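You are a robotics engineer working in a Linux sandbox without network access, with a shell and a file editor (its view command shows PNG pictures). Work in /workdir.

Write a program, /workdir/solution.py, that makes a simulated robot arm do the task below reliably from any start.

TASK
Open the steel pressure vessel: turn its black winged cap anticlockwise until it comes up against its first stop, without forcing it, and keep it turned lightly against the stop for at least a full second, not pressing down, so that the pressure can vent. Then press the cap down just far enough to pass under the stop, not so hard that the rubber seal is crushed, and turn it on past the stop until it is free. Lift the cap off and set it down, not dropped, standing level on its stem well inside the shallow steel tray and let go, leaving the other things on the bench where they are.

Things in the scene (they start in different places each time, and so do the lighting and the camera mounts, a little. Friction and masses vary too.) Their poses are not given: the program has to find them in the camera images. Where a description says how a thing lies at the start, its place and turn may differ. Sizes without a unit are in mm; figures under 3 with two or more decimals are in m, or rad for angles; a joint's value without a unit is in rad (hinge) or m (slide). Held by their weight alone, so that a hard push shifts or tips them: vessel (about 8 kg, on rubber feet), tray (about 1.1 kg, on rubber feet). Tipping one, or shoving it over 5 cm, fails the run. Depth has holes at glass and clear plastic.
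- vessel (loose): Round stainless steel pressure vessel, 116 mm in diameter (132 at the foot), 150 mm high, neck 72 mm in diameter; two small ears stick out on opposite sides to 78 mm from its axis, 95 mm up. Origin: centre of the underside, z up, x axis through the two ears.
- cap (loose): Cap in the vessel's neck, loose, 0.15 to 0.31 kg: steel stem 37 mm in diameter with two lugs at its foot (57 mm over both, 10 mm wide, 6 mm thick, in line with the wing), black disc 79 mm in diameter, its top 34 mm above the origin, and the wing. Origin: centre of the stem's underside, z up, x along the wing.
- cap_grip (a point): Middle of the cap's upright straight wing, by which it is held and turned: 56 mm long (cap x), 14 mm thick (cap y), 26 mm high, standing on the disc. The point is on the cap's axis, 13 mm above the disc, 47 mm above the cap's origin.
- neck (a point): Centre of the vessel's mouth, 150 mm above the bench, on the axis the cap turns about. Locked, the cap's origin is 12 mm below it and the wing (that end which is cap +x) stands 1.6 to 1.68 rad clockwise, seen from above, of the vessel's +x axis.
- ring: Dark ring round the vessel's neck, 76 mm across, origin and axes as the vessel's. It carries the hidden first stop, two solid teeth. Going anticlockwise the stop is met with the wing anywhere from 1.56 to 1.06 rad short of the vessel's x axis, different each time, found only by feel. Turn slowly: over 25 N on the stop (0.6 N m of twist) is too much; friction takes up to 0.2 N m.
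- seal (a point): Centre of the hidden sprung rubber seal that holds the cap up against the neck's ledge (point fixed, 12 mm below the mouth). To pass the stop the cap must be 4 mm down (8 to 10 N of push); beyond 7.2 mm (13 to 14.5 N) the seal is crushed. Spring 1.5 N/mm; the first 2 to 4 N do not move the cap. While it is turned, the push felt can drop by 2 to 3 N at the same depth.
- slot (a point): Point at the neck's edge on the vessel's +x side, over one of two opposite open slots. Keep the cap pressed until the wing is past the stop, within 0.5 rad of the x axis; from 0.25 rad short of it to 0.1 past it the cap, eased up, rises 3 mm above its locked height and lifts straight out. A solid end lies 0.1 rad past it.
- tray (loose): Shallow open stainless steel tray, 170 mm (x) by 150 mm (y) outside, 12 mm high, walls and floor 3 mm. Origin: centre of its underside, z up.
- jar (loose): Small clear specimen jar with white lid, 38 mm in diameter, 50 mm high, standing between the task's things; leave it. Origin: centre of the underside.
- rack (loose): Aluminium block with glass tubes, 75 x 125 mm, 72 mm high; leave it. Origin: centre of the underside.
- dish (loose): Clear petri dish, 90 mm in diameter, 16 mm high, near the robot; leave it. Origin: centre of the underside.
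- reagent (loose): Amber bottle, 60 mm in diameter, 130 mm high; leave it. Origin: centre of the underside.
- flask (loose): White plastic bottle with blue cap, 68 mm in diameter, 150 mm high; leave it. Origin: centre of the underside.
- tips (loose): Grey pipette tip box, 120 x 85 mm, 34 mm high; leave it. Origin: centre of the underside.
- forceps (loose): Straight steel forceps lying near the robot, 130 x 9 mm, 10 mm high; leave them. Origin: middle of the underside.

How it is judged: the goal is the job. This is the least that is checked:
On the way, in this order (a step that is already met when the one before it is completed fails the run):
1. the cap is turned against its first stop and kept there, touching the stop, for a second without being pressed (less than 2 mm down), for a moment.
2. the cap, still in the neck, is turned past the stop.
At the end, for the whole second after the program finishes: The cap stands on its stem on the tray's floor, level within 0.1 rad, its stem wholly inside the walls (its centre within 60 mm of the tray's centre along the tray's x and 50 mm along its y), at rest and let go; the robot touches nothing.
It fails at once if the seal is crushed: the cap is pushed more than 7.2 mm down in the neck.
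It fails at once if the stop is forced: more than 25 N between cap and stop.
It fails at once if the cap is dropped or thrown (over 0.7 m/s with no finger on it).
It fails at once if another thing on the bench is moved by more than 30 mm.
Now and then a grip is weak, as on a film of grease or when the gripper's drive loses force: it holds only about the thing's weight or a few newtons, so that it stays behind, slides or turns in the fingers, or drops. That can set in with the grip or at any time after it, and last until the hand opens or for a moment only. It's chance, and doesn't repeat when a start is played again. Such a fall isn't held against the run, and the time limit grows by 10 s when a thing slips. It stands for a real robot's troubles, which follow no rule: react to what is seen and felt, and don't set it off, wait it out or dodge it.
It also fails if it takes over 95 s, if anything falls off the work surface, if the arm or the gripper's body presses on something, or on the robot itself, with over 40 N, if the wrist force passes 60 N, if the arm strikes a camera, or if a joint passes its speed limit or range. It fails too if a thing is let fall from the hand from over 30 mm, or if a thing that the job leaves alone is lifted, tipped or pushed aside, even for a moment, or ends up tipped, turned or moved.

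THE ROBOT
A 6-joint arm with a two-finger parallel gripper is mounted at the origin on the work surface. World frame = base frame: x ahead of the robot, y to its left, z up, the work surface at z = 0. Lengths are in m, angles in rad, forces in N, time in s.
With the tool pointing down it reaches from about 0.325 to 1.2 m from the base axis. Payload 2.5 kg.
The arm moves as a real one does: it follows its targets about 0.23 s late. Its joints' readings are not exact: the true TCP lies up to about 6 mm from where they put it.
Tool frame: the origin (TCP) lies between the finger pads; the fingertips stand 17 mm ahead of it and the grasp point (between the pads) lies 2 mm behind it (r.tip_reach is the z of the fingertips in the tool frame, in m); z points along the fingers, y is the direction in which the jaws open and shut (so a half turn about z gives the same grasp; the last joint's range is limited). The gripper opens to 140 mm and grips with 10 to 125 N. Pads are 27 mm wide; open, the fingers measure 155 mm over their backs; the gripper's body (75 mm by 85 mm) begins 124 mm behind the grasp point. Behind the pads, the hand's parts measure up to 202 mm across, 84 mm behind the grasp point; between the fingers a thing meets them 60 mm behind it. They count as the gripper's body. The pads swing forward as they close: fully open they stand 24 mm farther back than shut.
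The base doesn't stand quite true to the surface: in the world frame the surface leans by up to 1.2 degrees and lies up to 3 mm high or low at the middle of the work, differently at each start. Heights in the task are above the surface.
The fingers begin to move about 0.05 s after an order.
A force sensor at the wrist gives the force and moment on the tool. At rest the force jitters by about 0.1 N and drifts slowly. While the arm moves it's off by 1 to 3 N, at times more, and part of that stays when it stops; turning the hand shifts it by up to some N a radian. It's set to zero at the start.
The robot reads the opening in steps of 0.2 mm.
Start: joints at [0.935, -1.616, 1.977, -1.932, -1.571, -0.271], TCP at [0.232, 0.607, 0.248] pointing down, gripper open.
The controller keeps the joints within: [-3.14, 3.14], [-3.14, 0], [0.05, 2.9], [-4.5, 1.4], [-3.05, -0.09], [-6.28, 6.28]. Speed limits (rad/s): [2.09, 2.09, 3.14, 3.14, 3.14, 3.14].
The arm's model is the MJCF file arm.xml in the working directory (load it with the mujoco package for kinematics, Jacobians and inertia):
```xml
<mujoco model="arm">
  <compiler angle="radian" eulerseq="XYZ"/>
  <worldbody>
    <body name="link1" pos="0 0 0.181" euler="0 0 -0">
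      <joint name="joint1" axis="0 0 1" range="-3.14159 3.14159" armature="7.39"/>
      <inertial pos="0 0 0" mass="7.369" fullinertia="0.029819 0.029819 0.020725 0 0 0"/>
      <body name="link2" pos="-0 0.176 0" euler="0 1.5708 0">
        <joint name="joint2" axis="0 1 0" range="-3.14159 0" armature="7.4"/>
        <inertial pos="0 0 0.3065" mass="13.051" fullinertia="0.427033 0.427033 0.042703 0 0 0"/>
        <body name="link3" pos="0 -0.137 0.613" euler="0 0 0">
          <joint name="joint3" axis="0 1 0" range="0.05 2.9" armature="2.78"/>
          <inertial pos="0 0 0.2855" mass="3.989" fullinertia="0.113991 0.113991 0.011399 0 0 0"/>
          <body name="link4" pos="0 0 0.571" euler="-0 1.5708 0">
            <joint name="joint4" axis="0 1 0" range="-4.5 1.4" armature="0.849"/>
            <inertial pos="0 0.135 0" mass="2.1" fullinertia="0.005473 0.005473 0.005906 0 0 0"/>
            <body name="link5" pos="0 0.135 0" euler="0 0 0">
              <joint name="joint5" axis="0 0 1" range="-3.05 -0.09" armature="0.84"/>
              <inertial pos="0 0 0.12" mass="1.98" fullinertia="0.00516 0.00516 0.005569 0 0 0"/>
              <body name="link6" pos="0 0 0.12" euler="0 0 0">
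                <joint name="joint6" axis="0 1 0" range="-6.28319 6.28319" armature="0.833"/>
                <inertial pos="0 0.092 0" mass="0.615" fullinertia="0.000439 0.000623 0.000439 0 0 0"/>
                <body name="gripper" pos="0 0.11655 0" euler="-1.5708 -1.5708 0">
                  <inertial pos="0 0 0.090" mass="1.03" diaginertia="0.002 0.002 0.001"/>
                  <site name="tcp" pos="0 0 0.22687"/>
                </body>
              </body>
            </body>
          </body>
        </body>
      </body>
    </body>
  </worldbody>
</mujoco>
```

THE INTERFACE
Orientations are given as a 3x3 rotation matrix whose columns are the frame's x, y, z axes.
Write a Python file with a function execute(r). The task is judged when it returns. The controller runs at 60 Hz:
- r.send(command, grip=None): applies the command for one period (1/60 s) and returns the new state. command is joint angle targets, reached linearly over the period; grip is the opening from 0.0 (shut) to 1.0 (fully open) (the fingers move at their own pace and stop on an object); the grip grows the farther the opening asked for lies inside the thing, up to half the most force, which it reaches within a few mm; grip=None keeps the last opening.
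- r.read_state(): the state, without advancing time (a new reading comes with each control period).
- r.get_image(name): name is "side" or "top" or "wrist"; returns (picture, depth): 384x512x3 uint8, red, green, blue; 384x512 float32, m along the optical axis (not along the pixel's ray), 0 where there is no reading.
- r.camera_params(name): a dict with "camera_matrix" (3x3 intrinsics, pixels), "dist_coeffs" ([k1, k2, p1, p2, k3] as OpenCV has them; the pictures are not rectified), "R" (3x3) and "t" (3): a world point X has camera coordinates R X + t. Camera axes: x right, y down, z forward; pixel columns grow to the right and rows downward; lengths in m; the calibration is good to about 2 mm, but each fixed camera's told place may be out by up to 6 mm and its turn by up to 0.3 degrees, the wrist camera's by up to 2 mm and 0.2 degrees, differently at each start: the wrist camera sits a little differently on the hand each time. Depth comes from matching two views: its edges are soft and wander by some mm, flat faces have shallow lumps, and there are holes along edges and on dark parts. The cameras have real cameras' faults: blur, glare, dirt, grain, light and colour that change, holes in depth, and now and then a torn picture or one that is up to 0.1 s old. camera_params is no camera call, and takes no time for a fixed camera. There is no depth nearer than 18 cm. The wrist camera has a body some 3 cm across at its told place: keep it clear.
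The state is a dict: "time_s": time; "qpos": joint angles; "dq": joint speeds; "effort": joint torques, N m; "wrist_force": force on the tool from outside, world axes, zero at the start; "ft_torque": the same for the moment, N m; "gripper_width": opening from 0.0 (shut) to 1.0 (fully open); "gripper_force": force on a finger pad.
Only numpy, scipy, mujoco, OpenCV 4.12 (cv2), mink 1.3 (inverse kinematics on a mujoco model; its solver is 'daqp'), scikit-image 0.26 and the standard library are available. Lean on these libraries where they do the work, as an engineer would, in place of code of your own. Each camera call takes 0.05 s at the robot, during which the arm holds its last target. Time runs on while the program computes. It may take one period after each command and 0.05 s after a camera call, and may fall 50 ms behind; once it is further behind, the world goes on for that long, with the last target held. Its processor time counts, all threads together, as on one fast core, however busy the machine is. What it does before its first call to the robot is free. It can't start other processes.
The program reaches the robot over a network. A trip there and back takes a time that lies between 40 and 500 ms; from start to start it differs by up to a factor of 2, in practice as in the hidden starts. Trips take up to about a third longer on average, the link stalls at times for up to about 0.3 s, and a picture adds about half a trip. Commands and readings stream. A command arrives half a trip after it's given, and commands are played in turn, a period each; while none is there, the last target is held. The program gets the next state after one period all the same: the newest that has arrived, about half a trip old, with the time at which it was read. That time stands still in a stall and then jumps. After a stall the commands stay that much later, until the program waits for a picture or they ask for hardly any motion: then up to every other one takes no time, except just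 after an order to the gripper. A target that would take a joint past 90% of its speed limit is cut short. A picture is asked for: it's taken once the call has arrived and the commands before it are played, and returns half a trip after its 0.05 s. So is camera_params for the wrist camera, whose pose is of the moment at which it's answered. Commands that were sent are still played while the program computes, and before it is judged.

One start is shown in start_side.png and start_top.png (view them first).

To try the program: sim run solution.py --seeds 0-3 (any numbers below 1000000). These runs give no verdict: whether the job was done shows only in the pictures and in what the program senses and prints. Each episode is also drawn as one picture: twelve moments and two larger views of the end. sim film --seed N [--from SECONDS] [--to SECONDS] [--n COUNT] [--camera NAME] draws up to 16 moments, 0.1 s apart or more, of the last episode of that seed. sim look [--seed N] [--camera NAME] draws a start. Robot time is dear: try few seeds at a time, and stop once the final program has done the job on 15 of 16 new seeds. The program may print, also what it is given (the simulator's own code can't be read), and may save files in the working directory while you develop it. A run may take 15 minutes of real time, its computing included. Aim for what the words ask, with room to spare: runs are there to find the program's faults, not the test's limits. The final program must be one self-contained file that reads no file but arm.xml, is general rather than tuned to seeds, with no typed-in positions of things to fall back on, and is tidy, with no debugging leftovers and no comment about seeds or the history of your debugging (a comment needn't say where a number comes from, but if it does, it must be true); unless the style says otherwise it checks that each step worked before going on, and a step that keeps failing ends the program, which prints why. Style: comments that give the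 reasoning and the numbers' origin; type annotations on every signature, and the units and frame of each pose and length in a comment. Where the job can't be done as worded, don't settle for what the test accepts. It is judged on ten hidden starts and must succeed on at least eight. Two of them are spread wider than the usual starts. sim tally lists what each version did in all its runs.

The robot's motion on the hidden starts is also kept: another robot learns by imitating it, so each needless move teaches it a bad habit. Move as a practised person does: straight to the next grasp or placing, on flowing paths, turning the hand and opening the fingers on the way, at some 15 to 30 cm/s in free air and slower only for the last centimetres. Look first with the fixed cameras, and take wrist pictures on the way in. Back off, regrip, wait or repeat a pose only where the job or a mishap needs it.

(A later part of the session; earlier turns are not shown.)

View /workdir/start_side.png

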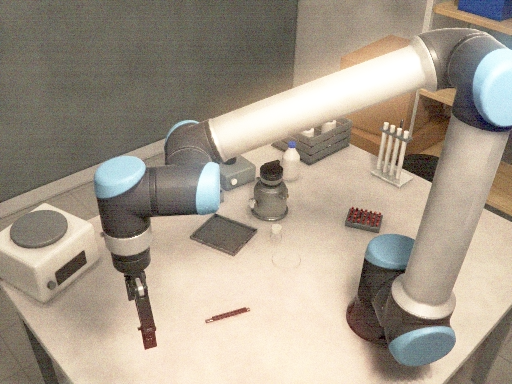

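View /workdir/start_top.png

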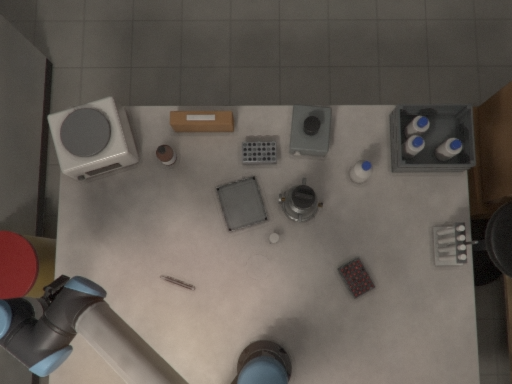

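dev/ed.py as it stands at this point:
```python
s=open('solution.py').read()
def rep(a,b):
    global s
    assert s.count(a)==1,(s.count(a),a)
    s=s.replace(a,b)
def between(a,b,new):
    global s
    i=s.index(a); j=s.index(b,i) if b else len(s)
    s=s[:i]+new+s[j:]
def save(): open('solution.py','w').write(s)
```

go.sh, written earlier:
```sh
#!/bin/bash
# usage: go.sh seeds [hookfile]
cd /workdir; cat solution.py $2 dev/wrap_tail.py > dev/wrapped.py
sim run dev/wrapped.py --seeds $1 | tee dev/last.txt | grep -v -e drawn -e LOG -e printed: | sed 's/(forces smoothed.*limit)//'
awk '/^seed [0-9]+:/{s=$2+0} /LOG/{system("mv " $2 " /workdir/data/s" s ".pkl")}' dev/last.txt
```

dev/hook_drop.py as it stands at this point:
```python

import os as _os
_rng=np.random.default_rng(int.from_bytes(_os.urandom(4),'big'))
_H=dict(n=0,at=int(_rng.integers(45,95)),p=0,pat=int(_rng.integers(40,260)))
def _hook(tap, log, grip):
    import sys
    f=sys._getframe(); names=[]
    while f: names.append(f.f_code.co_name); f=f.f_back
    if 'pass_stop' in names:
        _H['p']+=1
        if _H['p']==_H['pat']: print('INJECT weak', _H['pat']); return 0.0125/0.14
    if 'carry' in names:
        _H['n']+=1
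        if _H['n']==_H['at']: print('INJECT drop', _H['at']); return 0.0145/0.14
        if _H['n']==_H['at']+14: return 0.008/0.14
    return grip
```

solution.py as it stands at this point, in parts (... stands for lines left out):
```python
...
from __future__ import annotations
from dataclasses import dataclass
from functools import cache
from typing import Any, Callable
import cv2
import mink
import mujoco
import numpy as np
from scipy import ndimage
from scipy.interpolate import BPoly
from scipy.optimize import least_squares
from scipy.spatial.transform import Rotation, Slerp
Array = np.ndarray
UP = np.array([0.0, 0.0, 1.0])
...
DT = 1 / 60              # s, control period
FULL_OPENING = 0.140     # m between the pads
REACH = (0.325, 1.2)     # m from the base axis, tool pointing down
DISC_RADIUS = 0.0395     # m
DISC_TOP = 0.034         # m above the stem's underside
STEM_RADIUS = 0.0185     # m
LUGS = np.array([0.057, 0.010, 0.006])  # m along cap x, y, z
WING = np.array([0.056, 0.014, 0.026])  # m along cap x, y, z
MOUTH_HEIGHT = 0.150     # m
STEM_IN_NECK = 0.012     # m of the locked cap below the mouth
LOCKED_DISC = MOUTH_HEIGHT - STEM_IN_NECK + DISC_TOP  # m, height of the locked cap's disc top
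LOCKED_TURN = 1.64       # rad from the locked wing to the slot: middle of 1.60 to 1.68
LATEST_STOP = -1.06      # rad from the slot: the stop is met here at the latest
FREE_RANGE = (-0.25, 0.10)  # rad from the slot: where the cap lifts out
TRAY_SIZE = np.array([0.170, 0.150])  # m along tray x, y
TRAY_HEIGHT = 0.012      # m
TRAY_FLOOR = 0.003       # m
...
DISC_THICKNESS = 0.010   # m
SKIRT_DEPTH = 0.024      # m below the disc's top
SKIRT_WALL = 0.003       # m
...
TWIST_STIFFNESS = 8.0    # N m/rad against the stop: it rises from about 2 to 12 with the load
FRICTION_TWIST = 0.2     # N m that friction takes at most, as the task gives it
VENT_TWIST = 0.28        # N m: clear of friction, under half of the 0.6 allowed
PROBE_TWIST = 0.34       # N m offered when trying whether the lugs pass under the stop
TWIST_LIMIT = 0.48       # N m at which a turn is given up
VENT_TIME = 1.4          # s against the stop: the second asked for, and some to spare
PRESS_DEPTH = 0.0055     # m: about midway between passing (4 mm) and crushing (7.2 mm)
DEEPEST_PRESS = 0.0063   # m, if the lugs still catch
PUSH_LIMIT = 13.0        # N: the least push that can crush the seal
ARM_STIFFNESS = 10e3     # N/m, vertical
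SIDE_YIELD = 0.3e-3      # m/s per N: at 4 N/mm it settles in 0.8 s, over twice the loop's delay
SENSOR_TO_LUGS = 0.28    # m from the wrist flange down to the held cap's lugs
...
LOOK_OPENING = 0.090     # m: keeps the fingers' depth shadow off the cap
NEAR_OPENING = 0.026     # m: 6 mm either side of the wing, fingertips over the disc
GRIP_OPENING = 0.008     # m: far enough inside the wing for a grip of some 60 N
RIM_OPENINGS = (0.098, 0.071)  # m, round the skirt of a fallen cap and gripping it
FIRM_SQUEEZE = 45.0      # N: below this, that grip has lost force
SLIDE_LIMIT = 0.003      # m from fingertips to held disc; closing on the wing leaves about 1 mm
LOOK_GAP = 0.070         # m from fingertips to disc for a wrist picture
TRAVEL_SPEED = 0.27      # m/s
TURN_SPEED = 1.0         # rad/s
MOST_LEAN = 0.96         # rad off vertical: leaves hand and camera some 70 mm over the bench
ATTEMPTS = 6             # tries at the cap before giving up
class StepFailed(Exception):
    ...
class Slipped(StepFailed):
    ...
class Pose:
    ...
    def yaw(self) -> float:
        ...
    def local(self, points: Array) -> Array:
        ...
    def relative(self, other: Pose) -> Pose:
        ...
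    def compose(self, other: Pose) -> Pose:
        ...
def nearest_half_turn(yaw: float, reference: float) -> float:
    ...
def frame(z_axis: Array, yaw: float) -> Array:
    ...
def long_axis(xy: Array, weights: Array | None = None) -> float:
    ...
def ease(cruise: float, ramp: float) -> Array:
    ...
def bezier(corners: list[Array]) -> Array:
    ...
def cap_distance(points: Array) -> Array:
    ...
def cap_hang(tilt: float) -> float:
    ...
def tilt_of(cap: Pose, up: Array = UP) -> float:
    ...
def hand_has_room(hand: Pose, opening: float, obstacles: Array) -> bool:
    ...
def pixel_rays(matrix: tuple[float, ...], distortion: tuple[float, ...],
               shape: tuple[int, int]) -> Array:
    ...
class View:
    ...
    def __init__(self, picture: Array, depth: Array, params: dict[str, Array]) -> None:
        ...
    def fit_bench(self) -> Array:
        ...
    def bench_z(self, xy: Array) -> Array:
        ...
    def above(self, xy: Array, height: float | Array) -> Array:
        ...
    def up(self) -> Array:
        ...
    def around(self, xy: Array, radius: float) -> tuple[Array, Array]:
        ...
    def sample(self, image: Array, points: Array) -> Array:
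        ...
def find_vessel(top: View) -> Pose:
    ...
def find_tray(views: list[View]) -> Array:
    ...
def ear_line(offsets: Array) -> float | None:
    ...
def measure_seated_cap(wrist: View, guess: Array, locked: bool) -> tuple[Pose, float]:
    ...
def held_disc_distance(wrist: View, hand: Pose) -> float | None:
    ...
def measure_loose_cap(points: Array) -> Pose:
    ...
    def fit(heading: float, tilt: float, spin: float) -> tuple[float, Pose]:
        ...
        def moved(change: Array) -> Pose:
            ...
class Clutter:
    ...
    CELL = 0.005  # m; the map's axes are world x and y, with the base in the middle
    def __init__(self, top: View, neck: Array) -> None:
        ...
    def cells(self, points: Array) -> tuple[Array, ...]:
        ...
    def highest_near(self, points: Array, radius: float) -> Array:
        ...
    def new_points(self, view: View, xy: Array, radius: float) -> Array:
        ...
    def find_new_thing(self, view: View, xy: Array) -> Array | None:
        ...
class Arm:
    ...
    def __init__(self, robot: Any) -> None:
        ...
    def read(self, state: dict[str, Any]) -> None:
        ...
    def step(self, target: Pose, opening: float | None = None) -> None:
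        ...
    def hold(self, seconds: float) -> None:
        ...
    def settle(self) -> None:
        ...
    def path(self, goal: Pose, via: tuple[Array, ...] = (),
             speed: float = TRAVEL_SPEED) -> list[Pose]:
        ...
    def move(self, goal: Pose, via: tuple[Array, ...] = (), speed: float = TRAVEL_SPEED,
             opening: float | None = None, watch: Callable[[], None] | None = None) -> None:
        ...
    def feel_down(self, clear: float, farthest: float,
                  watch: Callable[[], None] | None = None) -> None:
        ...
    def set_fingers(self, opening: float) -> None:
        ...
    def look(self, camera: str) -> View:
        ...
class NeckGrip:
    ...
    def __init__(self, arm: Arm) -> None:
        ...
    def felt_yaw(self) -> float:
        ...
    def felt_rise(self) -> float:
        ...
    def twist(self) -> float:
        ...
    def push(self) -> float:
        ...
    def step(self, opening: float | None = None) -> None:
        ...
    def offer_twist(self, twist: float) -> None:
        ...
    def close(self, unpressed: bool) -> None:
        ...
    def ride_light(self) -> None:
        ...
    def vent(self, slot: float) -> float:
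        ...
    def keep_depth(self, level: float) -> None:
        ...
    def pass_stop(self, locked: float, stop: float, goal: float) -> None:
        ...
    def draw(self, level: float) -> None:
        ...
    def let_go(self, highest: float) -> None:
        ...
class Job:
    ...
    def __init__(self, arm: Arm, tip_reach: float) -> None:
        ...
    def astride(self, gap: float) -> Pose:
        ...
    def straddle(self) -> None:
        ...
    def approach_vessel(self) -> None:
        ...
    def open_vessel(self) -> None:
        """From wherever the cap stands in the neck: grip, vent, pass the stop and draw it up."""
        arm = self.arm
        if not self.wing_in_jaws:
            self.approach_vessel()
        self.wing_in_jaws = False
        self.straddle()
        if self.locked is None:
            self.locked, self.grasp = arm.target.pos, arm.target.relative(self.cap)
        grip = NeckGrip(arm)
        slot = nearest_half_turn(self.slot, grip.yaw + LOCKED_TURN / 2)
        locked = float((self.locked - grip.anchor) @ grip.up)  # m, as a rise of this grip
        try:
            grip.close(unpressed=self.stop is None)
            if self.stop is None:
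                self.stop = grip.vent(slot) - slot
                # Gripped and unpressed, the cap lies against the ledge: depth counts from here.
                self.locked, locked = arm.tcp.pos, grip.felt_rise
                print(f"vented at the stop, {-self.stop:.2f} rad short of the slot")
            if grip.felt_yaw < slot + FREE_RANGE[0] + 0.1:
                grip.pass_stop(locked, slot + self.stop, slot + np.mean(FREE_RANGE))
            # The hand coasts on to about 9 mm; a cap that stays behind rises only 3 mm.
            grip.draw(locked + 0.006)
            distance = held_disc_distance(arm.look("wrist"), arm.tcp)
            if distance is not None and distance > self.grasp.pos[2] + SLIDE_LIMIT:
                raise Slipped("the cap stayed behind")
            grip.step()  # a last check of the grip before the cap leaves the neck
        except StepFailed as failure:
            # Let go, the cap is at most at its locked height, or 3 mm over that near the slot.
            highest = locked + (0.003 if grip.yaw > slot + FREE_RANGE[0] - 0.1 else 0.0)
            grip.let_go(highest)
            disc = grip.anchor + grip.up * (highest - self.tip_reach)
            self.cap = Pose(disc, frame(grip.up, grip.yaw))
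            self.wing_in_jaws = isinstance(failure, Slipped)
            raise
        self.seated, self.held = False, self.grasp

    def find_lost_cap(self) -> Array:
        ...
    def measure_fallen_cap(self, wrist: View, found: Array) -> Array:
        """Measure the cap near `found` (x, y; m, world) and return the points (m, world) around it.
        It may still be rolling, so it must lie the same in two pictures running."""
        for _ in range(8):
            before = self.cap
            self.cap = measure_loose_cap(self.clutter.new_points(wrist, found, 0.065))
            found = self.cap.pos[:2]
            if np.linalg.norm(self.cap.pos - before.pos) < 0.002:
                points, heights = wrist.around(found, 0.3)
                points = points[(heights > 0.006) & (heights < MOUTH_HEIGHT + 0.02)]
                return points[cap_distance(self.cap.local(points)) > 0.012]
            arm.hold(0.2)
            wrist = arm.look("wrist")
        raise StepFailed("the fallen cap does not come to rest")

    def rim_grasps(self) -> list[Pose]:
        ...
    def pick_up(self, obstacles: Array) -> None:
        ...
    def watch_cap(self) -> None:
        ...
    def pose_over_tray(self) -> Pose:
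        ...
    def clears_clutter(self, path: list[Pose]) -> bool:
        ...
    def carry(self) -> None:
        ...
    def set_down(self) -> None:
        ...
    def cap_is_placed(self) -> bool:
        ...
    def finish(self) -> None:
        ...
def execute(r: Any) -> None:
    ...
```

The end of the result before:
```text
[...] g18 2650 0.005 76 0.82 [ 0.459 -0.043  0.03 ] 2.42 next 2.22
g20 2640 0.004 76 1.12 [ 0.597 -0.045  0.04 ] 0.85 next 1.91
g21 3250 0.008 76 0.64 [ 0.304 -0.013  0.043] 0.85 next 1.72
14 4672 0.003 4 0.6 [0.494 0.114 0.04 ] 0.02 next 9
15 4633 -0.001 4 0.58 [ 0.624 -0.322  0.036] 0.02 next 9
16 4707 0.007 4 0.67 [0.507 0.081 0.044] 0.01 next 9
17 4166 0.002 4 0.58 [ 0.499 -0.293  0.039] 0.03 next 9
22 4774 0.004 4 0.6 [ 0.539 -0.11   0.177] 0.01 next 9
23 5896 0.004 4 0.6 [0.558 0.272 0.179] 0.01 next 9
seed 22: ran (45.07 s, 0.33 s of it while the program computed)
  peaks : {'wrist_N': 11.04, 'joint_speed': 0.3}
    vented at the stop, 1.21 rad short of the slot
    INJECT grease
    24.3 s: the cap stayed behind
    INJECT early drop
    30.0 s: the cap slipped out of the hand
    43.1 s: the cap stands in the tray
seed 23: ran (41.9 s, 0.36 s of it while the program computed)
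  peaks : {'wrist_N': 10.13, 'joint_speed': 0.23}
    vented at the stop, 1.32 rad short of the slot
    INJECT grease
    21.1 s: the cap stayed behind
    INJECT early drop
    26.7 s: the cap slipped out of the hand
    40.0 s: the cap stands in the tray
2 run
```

```bash
cd /workdir; sed -n '86,/^class Job/p' solution.py; python -m pyflakes solution.py 2>&1 | head -3; awk 'length>100{print FNR}' solution.py
```

```text
    """The grip failed with the wing still between the jaws, so it can be renewed on the spot."""


@dataclass
class Pose:
    """A frame in the world. A cap's has the cap's axes and sits at the centre of the disc top."""

    pos: Array  # m, world
    rot: Array  # columns: the frame's axes in the world

    @property
    def yaw(self) -> float:
        """Yaw of the frame's x axis, rad."""
        return float(np.arctan2(self.rot[1, 0], self.rot[0, 0]))

    def local(self, points: Array) -> Array:
        """World points (m) in this frame."""
        return (points - self.pos) @ self.rot

    def relative(self, other: Pose) -> Pose:
        """The world pose `other` in this frame."""
        return Pose(self.local(other.pos), self.rot.T @ other.rot)

    def compose(self, other: Pose) -> Pose:
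        """The world pose of `other`, which is given in this frame."""
        return Pose(self.pos + self.rot @ other.pos, self.rot @ other.rot)


def nearest_half_turn(yaw: float, reference: float) -> float:
    """Wing, ears and jaws repeat every half turn: the equal yaw nearest `reference` (rad)."""
    return reference + (yaw - reference + np.pi / 2) % np.pi - np.pi / 2


def frame(z_axis: Array, yaw: float) -> Array:
    """Rotation matrix with the unit vector `z_axis` as z, and x towards `yaw` (rad)."""
    y_axis = np.cross(z_axis, [np.cos(yaw), np.sin(yaw), 0.0])
    y_axis /= np.linalg.norm(y_axis)
    return np.column_stack([np.cross(y_axis, z_axis), y_axis, z_axis])


def long_axis(xy: Array, weights: Array | None = None) -> float:
    """Yaw (rad) along which the points `xy` (m, world) spread most."""
    x, y = np.linalg.eigh(np.cov(xy.T, aweights=weights))[1][:, 1]
    return float(np.arctan2(y, x))


def ease(cruise: float, ramp: float) -> Array:
    """Progress from 0 to 1, an entry a period, of a move that takes `cruise` s at full speed
    and speeds up and slows down smoothly over `ramp` s."""
    speed = np.convolve(np.ones(max(round(cruise / DT), 1)), np.hanning(round(ramp / DT) + 2)[1:-1])
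    return np.cumsum(speed) / speed.sum()


def bezier(corners: list[Array]) -> Array:
    """Closely spaced points (m, world) on the Bezier curve that `corners` (m, world) shape."""
    return BPoly(np.array(corners)[:, None], [0, 1])(np.linspace(0, 1, 600))


def cap_distance(points: Array) -> Array:
    """Signed distance (m) from the cap's surface of points given in a cap's Pose frame (m)."""
    x, y, z = points.T
    radius = np.hypot(x, y)
    parts = ((radius - DISC_RADIUS, np.abs(z + DISC_THICKNESS / 2) - DISC_THICKNESS / 2),
             (np.abs(radius - DISC_RADIUS + SKIRT_WALL / 2) - SKIRT_WALL / 2,
              np.abs(z + SKIRT_DEPTH / 2) - SKIRT_DEPTH / 2),
             (radius - STEM_RADIUS, np.abs(z + DISC_TOP / 2) - DISC_TOP / 2),
             np.abs([x, y, z - WING[2] / 2]) - WING[:, None] / 2,
             np.abs([x, y, z + DISC_TOP - LUGS[2] / 2]) - LUGS[:, None] / 2)
    return np.min([np.linalg.norm(np.maximum(excess, 0), axis=0)
                   + np.minimum(np.max(excess, axis=0), 0) for excess in parts], axis=0)


def cap_hang(tilt: float) -> float:
    """How far (m) the lowest point of a cap tilted by `tilt` (rad) lies below its Pose."""
    return max(DISC_TOP * np.cos(tilt) + LUGS[0] / 2 * np.sin(tilt),
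               SKIRT_DEPTH * max(np.cos(tilt), 0) + DISC_RADIUS * np.sin(tilt))


def tilt_of(cap: Pose, up: Array = UP) -> float:
    """Angle (rad) between the cap's axis and the unit vector `up`, given in the same frame."""
    return float(np.arccos(np.clip(cap.rot[:, 2] @ up, -1, 1)))


def hand_has_room(hand: Pose, opening: float, obstacles: Array) -> bool:
    """Whether the TCP pose `hand`, at `opening` (m), is in reach and clear of the points
    `obstacles` (m, world)."""
    x, y, z = hand.local(obstacles).T
    tips = 0.017 - 0.024 * (opening / FULL_OPENING) ** 2  # m: the pads draw back as they open
    # (half size in x, half size in y, from z, to z), m, tool frame: pads, linkage, body, camera.
    boxes = ((0.015, opening / 2 + 0.010, -0.050, tips),
             (0.022, 0.060 + 0.3 * opening, -0.126, -0.050),
             (0.045, 0.060, -0.185, -0.126),
             (0.095, 0.060, -0.400, -0.185))
    inside = sum(np.sum((np.abs(x) < half_x) & (np.abs(y) < half_y) & (z > back) & (z < front))
                 for half_x, half_y, back, front in boxes)
    # By arm.xml joint 5 crosses the tool axis 343 mm behind the TCP and joint 4 lies 120 mm along
    # it. That joint's housing dips when the hand points away from the base.
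    wrist = hand.pos - 0.343 * hand.rot[:, 2]  # m, world
    along = np.cross(np.cross(UP, wrist), hand.rot[:, 2])
    housing = wrist + 0.120 * along / np.linalg.norm(along)  # m, world
    inside += np.sum((np.linalg.norm(obstacles[:, :2] - housing[:2], axis=1) < 0.20)
                     & (obstacles[:, 2] > housing[2] - 0.07))
    return inside < 8 and REACH[0] < np.hypot(*wrist[:2]) < REACH[1]


# ------------------------------------------------------------------------------------ seeing


@cache
def pixel_rays(matrix: tuple[float, ...], distortion: tuple[float, ...],
               shape: tuple[int, int]) -> Array:
    """Each pixel's ray in the camera frame, scaled to unit depth."""
    rows, columns = np.indices(shape, dtype=np.float32)
    flat = cv2.undistortPoints(np.dstack([columns, rows]).reshape(-1, 1, 2),
                               np.reshape(matrix, (3, 3)), np.array(distortion))
    return np.dstack([flat.reshape(*shape, 2), np.ones(shape, np.float32)])


class View:
    """A picture, its depth as world points, and the bench plane as this camera sees it.
    Measuring heights from that plane cancels most of the camera's pose error."""

    def __init__(self, picture: Array, depth: Array, params: dict[str, Array]) -> None:
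        self.params = params
        # In log brightness an edge is equally strong in dim and bright light; the 8 damps grain.
        self.shade = np.log(cv2.cvtColor(picture, cv2.COLOR_RGB2GRAY).astype(np.float32) + 8)
        self.valid = depth > 0
        rays = pixel_rays(tuple(np.ravel(params["camera_matrix"])), tuple(params["dist_coeffs"]),
                          depth.shape)
        self.points = (rays * depth[..., None] - params["t"]) @ params["R"]  # m, world
        self.plane = self.fit_bench()
        self.heights = self.points[..., 2] - self.bench_z(self.points)  # m

    def fit_bench(self) -> Array:
        """(a, b, c) of the bench z = a x + b y + c (m, world), fitted in a narrowing band."""
        points = self.points[::5, ::5][self.valid[::5, ::5]]
        terms = np.column_stack([points[:, :2], np.ones(len(points))])
        plane = np.zeros(3)
        for band in (0.04, 0.02, 0.012, 0.008):  # m
            near = np.abs(points[:, 2] - terms @ plane) < band
            plane = np.linalg.lstsq(terms[near], points[near, 2], rcond=None)[0]
        return plane

    def bench_z(self, xy: Array) -> Array:
        """World z (m) of the bench under `xy` (m, world)."""
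        return xy[..., :2] @ self.plane[:2] + self.plane[2]

    def above(self, xy: Array, height: float | Array) -> Array:
        """World points (m) at `height` (m) over `xy` (m, world)."""
        return np.concatenate([xy, self.bench_z(xy)[..., None] + height], axis=-1)

    @property
    def up(self) -> Array:
        """The bench's unit normal, world."""
        normal = np.append(-self.plane[:2], 1.0)
        return normal / np.linalg.norm(normal)

    def around(self, xy: Array, radius: float) -> tuple[Array, Array]:
        """Points (m, world) within `radius` (m) of the vertical at `xy`, and their heights (m)."""
        x, y = self.points[..., 0] - xy[0], self.points[..., 1] - xy[1]
        near = self.valid & (x * x + y * y < radius ** 2)
        return self.points[near], self.heights[near]

    def sample(self, image: Array, points: Array) -> Array:
        """Values of a per-pixel `image` where a 2-D array of world points (m) is seen."""
        seen = points @ self.params["R"].T + self.params["t"]
        flat = seen[..., :2] / seen[..., 2:]
        # These lenses have radial distortion only, and cv2.projectPoints is slow on large grids.
        k1, k2, _, _, k3 = self.params["dist_coeffs"]
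        flat *= np.polyval([k3, k2, k1, 1.0], (flat ** 2).sum(-1, keepdims=True))
        matrix = self.params["camera_matrix"]
        pixels = (flat * np.diag(matrix)[:2] + matrix[:2, 2]).astype(np.float32)
        return cv2.remap(image.astype(np.float32), pixels, None, cv2.INTER_LINEAR)


def find_vessel(top: View) -> Pose:
    """The locked cap's pose from the top camera, good to about 10 mm and 0.15 rad."""
    # Rings about the axis as (inner radius, outer radius, lowest, highest), m: cap, shoulder and
    # bare bench, each with room for this camera's depth noise of about a centimetre.
    rings = ((0.0, 0.030, 0.155, 0.220), (0.042, 0.056, 0.040, 0.165), (0.085, 0.110, -0.03, 0.04))
    high = top.valid & (top.heights > rings[0][2]) & (top.heights < rings[0][3])
    labels, _ = ndimage.label(ndimage.binary_closing(high, iterations=2))
    best_score, best = 0.3, None
    for label, box in enumerate(ndimage.find_objects(labels), 1):
        blob = top.points[box][(labels[box] == label) & high[box]]
        if len(blob) < 30:
            continue
        centre = blob[:, :2].mean(0)
        points, heights = top.around(centre, rings[-1][1])
        radii = np.linalg.norm(points[:, :2] - centre, axis=1)
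        score = 1.0
        for inner, outer, lowest, highest in rings:
            ring = heights[(radii >= inner) & (radii < outer)]
            score *= np.sum((ring > lowest) & (ring < highest)) / (len(ring) + 5)
        if score > best_score:
            cap = (radii < 0.035) & (heights > MOUTH_HEIGHT)
            yaw = long_axis(points[cap, :2], np.maximum(heights[cap] - np.median(heights[cap]), 0))
            best_score, best = score, Pose(top.above(centre, LOCKED_DISC), frame(top.up, yaw))
    if best is None:
        raise StepFailed("the vessel is not to be seen")
    return best


def find_tray(views: list[View]) -> Array:
    """The tray's centre (x, y; m, world). It is too shallow for the fixed cameras' depth, so a
    rectangle of its size is matched to the edges in plan views of the bench."""
    cell, size = 0.004, 400  # m, cells: the plan covers the half of the reach ahead of the base
    steps = (np.arange(size) - (size - 1) / 2) * cell
    grid = np.dstack(np.meshgrid(steps + REACH[1] / 2, steps))
    edges = []
    for view in views:
        rim = view.above(grid, 0.010)
        raised = cv2.medianBlur((view.valid * np.abs(view.heights)).astype(np.float32), 5) > 0.022
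        low = view.sample(~ndimage.binary_dilation(raised, iterations=2), rim) > 0.99
        low = ndimage.binary_erosion(low, iterations=2)
        plan = view.sample(view.shade, rim)
        slope = cv2.Sobel(plan, -1, 1, 0) + 1j * cv2.Sobel(plan, -1, 0, 1)
        # Squaring drops an edge's sign, as steel may look lighter or darker than the bench; the
        # division makes all clear edges count alike.
        edges.append(low * slope ** 2 / (np.abs(slope) ** 2 + 0.2 ** 2))
    edges = np.dstack(edges)
    half_x, half_y = np.round(TRAY_SIZE / 2 / cell).astype(int)
    best_score, best = 0.0, None
    for degrees in range(0, 180, 4):
        turn = cv2.getRotationMatrix2D(((size - 1) / 2,) * 2, degrees, 1.0)
        facing = (edges * np.complex64(np.exp(-2j * np.radians(degrees)))).real
        facing = cv2.warpAffine(facing, turn, (size, size))  # +1: edge faces tray x, -1: tray y
        ends = cv2.dilate(cv2.blur(facing, (1, 2 * half_y - 3)), np.ones((1, 3))).clip(0.02)
        sides = cv2.dilate(cv2.blur(-facing, (2 * half_x - 3, 1)), np.ones((3, 1))).clip(0.02)
        # The product wants all four walls; the sum lets one camera do where the other is blocked.
        score = np.sqrt(np.roll(ends, half_x, 1) * np.roll(ends, -half_x, 1)
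                        * np.roll(sides, half_y, 0) * np.roll(sides, -half_y, 0))
        _, peak, _, place = cv2.minMaxLoc(score @ np.ones(len(views), np.float32))
        if peak > best_score:
            best_score = peak
            best = grid[0, 0] + cell * (cv2.invertAffineTransform(turn) @ [*place, 1.0])
    if best_score < 0.3:
        raise StepFailed("the tray is not to be seen")
    return best


def ear_line(offsets: Array) -> float | None:
    """Yaw (rad) of the line through the vessel's ears, from points on them (x, y off the vessel's
    axis; m, world axes). None unless both show, on opposite sides of that axis."""
    if len(offsets) < 50:
        return None
    rough = long_axis(np.vstack([offsets, -offsets]))
    turned = (offsets @ [1, 1j]) * np.exp(-1j * rough)
    ears = [angles[np.abs(angles) < 0.25] for angles in (np.angle(turned), np.angle(-turned))]
    if min(map(len, ears)) < 15 or abs(ears[0].mean() - ears[1].mean()) > 0.15:
        return None
    return rough + float(ears[0].mean() + ears[1].mean()) / 2


def measure_seated_cap(wrist: View, guess: Array, locked: bool) -> tuple[Pose, float]:
    """Pose of the cap in the neck and, if the cap is still `locked`, the slot's yaw (rad).
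    `guess` is the neck's x, y (m, world) to within 25 mm."""
    points, heights = wrist.around(guess, 0.11)
    on_disc = ((np.linalg.norm(points[:, :2] - guess, axis=1) < 0.06)
               & (np.abs(heights - LOCKED_DISC) < 0.008))
    disc = float(np.median(heights[on_disc])) if on_disc.sum() > 300 else LOCKED_DISC  # m

    # Depth edges wander, so the axis comes from the black disc's outline, coarse and then fine.
    angles = np.linspace(0, 2 * np.pi, 90, endpoint=False)
    outward = np.column_stack([np.cos(angles), np.sin(angles)])
    shade = cv2.GaussianBlur(wrist.shade, (0, 0), 0.7)
    centre = guess
    for span, edge in ((0.026, 0.002), (0.003, 0.0008)):  # m: search range, half width of the edge
        shifts = np.linspace(-span, span, 25)
        trials = centre + np.dstack(np.meshgrid(shifts, shifts)).reshape(-1, 1, 2)
        outer, inner = (wrist.sample(shade, wrist.above(trials + outward * radius, disc - 0.001))
                        for radius in (DISC_RADIUS + edge, DISC_RADIUS - edge))
        contrast = np.clip(outer - inner, -0.1, 0.5).mean(1)
        centre = trials[contrast.argmax(), 0]
    if contrast.max() < 0.1:
        raise StepFailed("the cap is not to be seen on the vessel")

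    offsets = points[:, :2] - centre
    radii = np.linalg.norm(offsets, axis=1)
    on_wing = (radii < 0.035) & (np.abs(heights - disc - WING[2]) < 0.004)
    on_ears = (radii > 0.063) & (radii < 0.078) & (np.abs(heights - 0.100) < 0.010)
    slot = ear_line(offsets[on_ears])
    # The wing shows about 1000 points. Far fewer, or a lopsided patch, means holes in the depth.
    if on_wing.sum() > 400 and np.linalg.norm(offsets[on_wing].mean(0)) < 0.004:
        yaw = long_axis(offsets[on_wing])
    elif locked and slot is not None:
        yaw = slot - LOCKED_TURN
    else:
< truncated lines 289-370 >
...heights > self.highest_near(points, 0.005) + 0.018) & (heights < 0.095)]

    def find_new_thing(self, view: View, xy: Array) -> Array | None:
        """Centre (x, y; m, world) of a new patch of the cap's size in the region of `xy`."""
        covered = np.zeros_like(self.heights)
        covered[self.cells(self.new_points(view, xy, 0.45))] = 1.0
        _, share, _, place = cv2.minMaxLoc(cv2.GaussianBlur(covered, (0, 0), 0.02 / self.CELL))
        return (np.array(place[::-1]) + 0.5) * self.CELL - REACH[1] if share > 0.45 else None


# ------------------------------------------------------------------------------------ moving


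class Arm:
    """Cartesian control of the TCP, with the latest readings."""

    def __init__(self, robot: Any) -> None:
        model = mujoco.MjModel.from_xml_path("arm.xml")
        self.robot = robot
        self.commanded = mink.Configuration(model)
        self.measured = mink.Configuration(model)
        self.task = mink.FrameTask("tcp", "site", position_cost=1.0, orientation_cost=0.5)
        self.wrench = np.zeros(6)  # N and N m on the tool, world axes, smoothed
        self.zero = np.zeros(6)    # the wrench when nothing was touched
        self.read(robot.read_state())
        self.commanded.update(self.measured.q)
        self.target = self.tcp
        self.lens = robot.camera_params("wrist")
        camera = Pose(-self.lens["R"].T @ self.lens["t"], self.lens["R"].T)
        self.mount = self.tcp.relative(camera)  # the wrist camera in the tool frame

    def read(self, state: dict[str, Any]) -> None:
        """Take in a reading."""
        self.measured.update(state["qpos"])
        site = self.measured.data.site("tcp")
        self.tcp = Pose(site.xpos.copy(), site.xmat.reshape(3, 3).copy())
        self.time = state["time_s"]
        self.opening = state["gripper_width"] * FULL_OPENING  # m
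        self.squeeze = state["gripper_force"]  # N
        self.wrench += 0.3 * (np.append(state["wrist_force"], state["ft_torque"]) - self.wrench)
        self.force, self.moment = np.split(self.wrench - self.zero, 2)

    def step(self, target: Pose, opening: float | None = None) -> None:
        """One period towards the TCP pose `target`, ordering `opening` (m) if given."""
        self.target = target
        self.task.set_target(mink.SE3.from_rotation_and_translation(
            mink.SO3.from_matrix(target.rot), target.pos))
        velocity = mink.solve_ik(self.commanded, [self.task], DT, "daqp", damping=1e-6)
        self.commanded.integrate_inplace(velocity, DT)
        self.read(self.robot.send(self.commanded.q,
                                  None if opening is None else opening / FULL_OPENING))

    def hold(self, seconds: float) -> None:
        """Keep the last target."""
        for _ in range(round(seconds / DT)):
            self.step(self.target)

    def settle(self) -> None:
        """Let the lagging arm come within 2 mm of its target, as a picture may be 0.1 s old."""
        deadline = self.time + 1.5
        while np.linalg.norm(self.tcp.pos - self.target.pos) > 0.002 and self.time < deadline:
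            self.step(self.target)

    def path(self, goal: Pose, via: tuple[Array, ...] = (),
             speed: float = TRAVEL_SPEED) -> list[Pose]:
        """TCP poses, one a period, along the Bezier curve to `goal` that the points `via`
        (m, world) shape, at up to `speed` (m/s). The hand turns on the way."""
        curve = bezier([self.target.pos, *via, goal.pos])
        run = np.append(0, np.linalg.norm(np.diff(curve, axis=0), axis=1).cumsum())  # m
        ends = Rotation.from_matrix([self.target.rot, goal.rot])
        cruise = max(run[-1] / speed, 1.5 * (ends[0].inv() * ends[1]).magnitude() / TURN_SPEED)
        progress = ease(cruise, 0.5)
        places = np.column_stack([np.interp(progress * run[-1], run, axis) for axis in curve.T])
        # Most of the turn falls in the middle of the way, where the hand is clear of things.
        turns = Slerp([0, 1], ends)(np.clip(progress ** 2 * (3 - 2 * progress), 0, 1)).as_matrix()
        return list(map(Pose, places, turns))

    def move(self, goal: Pose, via: tuple[Array, ...] = (), speed: float = TRAVEL_SPEED,
             opening: float | None = None, watch: Callable[[], None] | None = None) -> None:
        """Follow `path`, setting the fingers to `opening` (m) on the way and calling `watch` each
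        period. Stop on a knock."""
        limit = np.linalg.norm(self.force) + 15.0  # N: well over the sensor's error in motion
        for pose in self.path(goal, via, speed):
            self.step(pose, opening)
            opening = None
            if np.linalg.norm(self.force) > limit:
                self.step(self.tcp)
                raise StepFailed("the hand ran into something")
            if watch:
                watch()

    def feel_down(self, clear: float, farthest: float,
                  watch: Callable[[], None] | None = None) -> None:
        """Creep down until something pushes back with 1.5 N, and stay there. The first `clear` m
        are known to be free and serve to zero the sensor; give up after `farthest` m.
        `watch` is called each period."""
        start = self.target
        ordered, deadline = 0.0, self.time + 15.0  # m below the start, s
        while ordered < farthest and self.time < deadline:
            reached = start.pos[2] - self.tcp.pos[2]
            if reached < clear:
                self.zero += 0.15 * (self.wrench - self.zero)
            # The sensor is unsteady until the arm has slowed down from the move before.
            if self.force[2] > (1.5 if reached > 0 else 6.0):
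                self.step(Pose(start.pos - UP * reached, start.rot))
                return
            # Never over 1.2 mm ahead of the readings, so that a stalled link can't cause a shove.
            ordered = max(ordered, min(ordered + 0.006 * DT, max(reached, clear) + 0.0012))
            self.step(Pose(start.pos - UP * ordered, start.rot))
            if watch:
                watch()
        raise StepFailed("nothing was felt where contact was expected")

    def set_fingers(self, opening: float) -> None:
        """Order `opening` (m) and wait until the fingers are there or grip something firmly."""
        closing, deadline = opening < self.opening, self.time + 1.5
        self.step(self.target, opening)
        while abs(self.opening - opening) > 0.002 and self.time < deadline:
            if closing and self.squeeze > FIRM_SQUEEZE:
                return
            self.step(self.target)

    def look(self, camera: str) -> View:
        """Take a picture. The wrist camera's pose comes from the joint reading that arrives with
        it, which is nearer the picture's moment than a further call would be."""
        picture, depth = self.robot.get_image(camera)
        if camera != "wrist":
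            return View(picture, depth, self.robot.camera_params(camera))
        self.read(self.robot.read_state())
        pose = self.tcp.compose(self.mount)
        return View(picture, depth, {**self.lens, "R": pose.rot.T, "t": -pose.rot.T @ pose.pos})


class NeckGrip:
    """The hand on the seated cap: it turns about the neck's axis, moves along it, and gives way
    sideways, so that a small error in that axis does not bind the cap."""

    def __init__(self, arm: Arm) -> None:
        self.arm = arm
        self.up = -arm.target.rot[:, 2]
        self.anchor = arm.target.pos.copy()  # m, world: the TCP at rise 0
        self.rise = 0.0                      # m along the axis, as ordered
        self.yaw = arm.target.yaw            # rad, as ordered
        self.gripped: float | None = None    # m, the opening once the grip is firm

    @property
    def felt_yaw(self) -> float:
        """The hand's yaw by the joint readings, rad."""
        return nearest_half_turn(self.arm.tcp.yaw, self.yaw)

    @property
    def felt_rise(self) -> float:
        """The hand's rise along the axis by the joint readings, m."""
        return float((self.arm.tcp.pos - self.anchor) @ self.up)

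    @property
    def twist(self) -> float:
        """Anticlockwise twist that the hand puts on the cap, N m."""
        return float(-self.arm.moment @ self.up)

    @property
    def push(self) -> float:
        """Downward push that the hand puts on the cap, N."""
        return float(self.arm.force @ self.up)

    def step(self, opening: float | None = None) -> None:
        """Send the ordered rise and yaw, and `opening` (m) if given; watch the grip."""
        # The side force is taken from the tilting moment, which drifts less than the force reading.
        side_force = np.cross(self.up, self.arm.moment) / SENSOR_TO_LUGS
        self.anchor += np.clip(SIDE_YIELD * side_force, -0.003, 0.003) * DT
        self.arm.step(Pose(self.anchor + self.up * self.rise, frame(-self.up, self.yaw)), opening)
        if self.gripped is None:
            return
        if self.arm.squeeze < FIRM_SQUEEZE or abs(self.arm.opening - self.gripped) > 0.002:
            raise Slipped("the grip gave way")
        if abs(self.twist) > TWIST_LIMIT:
            raise StepFailed("the cap jammed")

    def offer_twist(self, twist: float) -> None:
        """Turn so as to load the cap with `twist` (N m). The order leads the measured yaw only by
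        the wind-up that this twist needs, so neither lag nor a stalled link can force the stop."""
        wanted = self.felt_yaw + (twist - self.twist) / TWIST_STIFFNESS
        self.yaw += np.clip(0.25 * (wanted - self.yaw), -0.12 * DT, 0.12 * DT)

    def close(self, unpressed: bool) -> None:
        """Grip the wing, letting it line the hand up. The pads swing forward as they close, so if
        the cap is to stay `unpressed`, the hand rises meanwhile."""
        openings = iter(np.linspace(NEAR_OPENING, GRIP_OPENING, round(0.6 / DT)))
        loose, deadline = self.arm.time, self.arm.time + 1.6
        while self.arm.time < min(loose + 0.15, deadline):
            self.offer_twist(np.clip(self.twist, -0.1, 0.1))
            if unpressed:
                self.ride_light()
            self.step(next(openings, None))
            if self.arm.squeeze < FIRM_SQUEEZE:
                loose = self.arm.time
        if not GRIP_OPENING + 0.001 < self.arm.opening < WING[1] + 0.003:
            raise StepFailed("the fingers did not close on the wing")
        self.gripped = self.arm.opening

    def ride_light(self) -> None:
        """Give way along the axis to a pull, or to a push over 1.5 N: from 2 N on the cap may
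        start to sink."""
        excess = self.push - np.clip(self.push, -0.5, 1.5)  # N
        self.rise = np.clip(self.rise + 0.25e-3 * excess * DT, 0.0, 0.002)

    def vent(self, slot: float) -> float:
        """Turn to the first stop and lean on it. Takes the slot's yaw, returns the stop's (rad)."""
        deadline = self.arm.time + 35.0
        since, stop = self.arm.time, self.felt_yaw
        while self.arm.time - since < VENT_TIME:
            if not VENT_TWIST - 0.04 < self.twist < VENT_TWIST + 0.08:
                self.offer_twist(VENT_TWIST)
            self.ride_light()
            self.step()
            # Against the stop means: more twist than friction takes, and yet no turning.
            if self.twist < FRICTION_TWIST + 0.01 or abs(self.felt_yaw - stop) > 0.015:
                since, stop = self.arm.time, self.felt_yaw
            if stop > slot + LATEST_STOP + 0.2 or self.arm.time > deadline:
                raise StepFailed("the first stop was not felt")
        return stop

    def keep_depth(self, level: float) -> None:
        """Trim the order until the hand is measured at the rise `level` (m): the arm gives about
        1 mm under the seal's push. Depth is steered by position, which friction does not upset;
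        the push only forbids going deeper."""
        error = level - self.felt_rise
        if error > 0 or self.push < PUSH_LIMIT:
            self.rise = max(self.rise + np.clip(error, -0.0005, 0.0005) * DT,
                            level - PUSH_LIMIT / ARM_STIFFNESS)

    def pass_stop(self, locked: float, stop: float, goal: float) -> None:
        """Press the cap, and turn it under the stop at yaw `stop` on to yaw `goal` (rad).
        `locked` is the rise (m) at which the cap is at its locked height."""
        depth, start = PRESS_DEPTH, self.rise
        for share in ease(0.7, 0.4):
            # The twist is eased meanwhile, so that the lugs don't scrape down the teeth.
            self.offer_twist(min(self.twist, 0.08))
            self.rise = start + share * (locked - depth - 0.0005 - start)
            self.step()
            if self.push > PUSH_LIMIT:
                break
        moving, deadline = self.arm.time, self.arm.time + 12.0
        # Blocked, this twist winds the grip up by some 0.02 rad; three times that proves passage.
        while self.felt_yaw < stop + 0.06:
            self.keep_depth(locked - depth)
            self.offer_twist(PROBE_TWIST)
            self.step()
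            if self.twist < PROBE_TWIST - 0.05:
                moving = self.arm.time
            elif self.arm.time - moving > 1.0:
                depth, moving = depth + 0.0004, self.arm.time
            if depth > DEEPEST_PRESS + 1e-6 or self.arm.time > deadline:
                raise StepFailed("the pressed cap does not pass the stop")
        start = self.yaw
        for share in ease(abs(goal - start) / 0.55, 0.6):
            self.yaw = start + share * (goal - start)
            self.keep_depth(locked - depth)
            self.step()

    def draw(self, level: float) -> None:
        """Ease up and draw the lugs into the slots, to the rise `level` (m). The order stays within
        4 mm of the readings, which bounds the pull should the lugs catch."""
        speed, deadline = 0.0, self.arm.time + 6.0
        while self.felt_rise < level:
            speed = min(speed + 0.04 * DT, 0.012)  # m/s
            self.rise = max(self.rise, min(self.rise + speed * DT, self.felt_rise + 0.004))
            self.step()
            # 10 N is well over the cap's weight (3 N at most) plus the sensor's shift in the turn.
            if self.push < -10.0 or self.arm.time > deadline:
                raise StepFailed("the cap does not lift out")

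    def let_go(self, highest: float) -> None:
        """Ease the twist, come down to the rise `highest` (m) if above it, and open the fingers.
        A pressed cap is not raised first, as that could pull its lugs up against the teeth."""
        self.gripped = None
        start = self.rise
        for share in ease(0.3, 0.2):
            self.offer_twist(np.clip(self.twist, -0.05, 0.05))
            self.rise = start + share * min(highest - start, 0.0)
            self.step()
        self.arm.set_fingers(NEAR_OPENING)


# ----------------------------------------------------------------------------------- the job


class Job:
solution.py:865:13: undefined name 'arm'
solution.py:866:21: undefined name 'arm'
```

```bash
cd /workdir; cat > dev/edit8.py <<'E'
from ed import *
rep("            arm.hold(0.2)\n            wrist = arm.look(\"wrist\")","            self.arm.hold(0.2)\n            wrist = self.arm.look(\"wrist\")")
rep("good to about 10 mm and 0.15 rad","good to about 15 mm and 0.25 rad")
rep("the plan covers the half of the reach ahead of the base","a 1.6 m square of bench ahead of the base")
rep("rises only 3 mm.","rises 3 mm at most.")
rep("    if best_score < 0.3:\n","    if best_score < 0.3:  # each camera that sees the whole outline adds nearly 1\n")
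rep("    best_score, best = 0.3, None\n","    best_score, best = 0.3, None  # the vessel scores about 0.9, other tall things about 0.1\n")
rep("    if contrast.max() < 0.1:\n","    if contrast.max() < 0.1:  # the real outline scores 0.3 to 0.4\n")
save()
E
python dev/edit8.py; python -m pyflakes solution.py; awk 'length>100{print FNR}' solution.py; sed -i 's/integers(45,95)/integers(85,115)/' dev/hook_drop.py; dev/go.sh 24-25 dev/hook_drop.py
```

```text
seed 24: ran (33.75 s, 0.3 s of it while the program computed)
  peaks : {'wrist_N': 10.96, 'joint_speed': 0.35}
    vented at the stop, 1.18 rad short of the slot
    INJECT weak 122
    17.2 s: the grip gave way
    31.9 s: the cap stands in the tray
seed 25: stopped at 35.41 s: the arm or the gripper's body pressed on something with over 40 N (arm wrist2 on pipettes_c1) (35.41 s, 1.84 s of it while the program computed)
  peaks : {'wrist_N': 10.26, 'joint_speed': 0.39}
    vented at the stop, 1.13 rad short of the slot
    INJECT weak 241
    21.1 s: the grip gave way
    INJECT drop 113
    27.8 s: the cap slipped out of the hand
2 run
```

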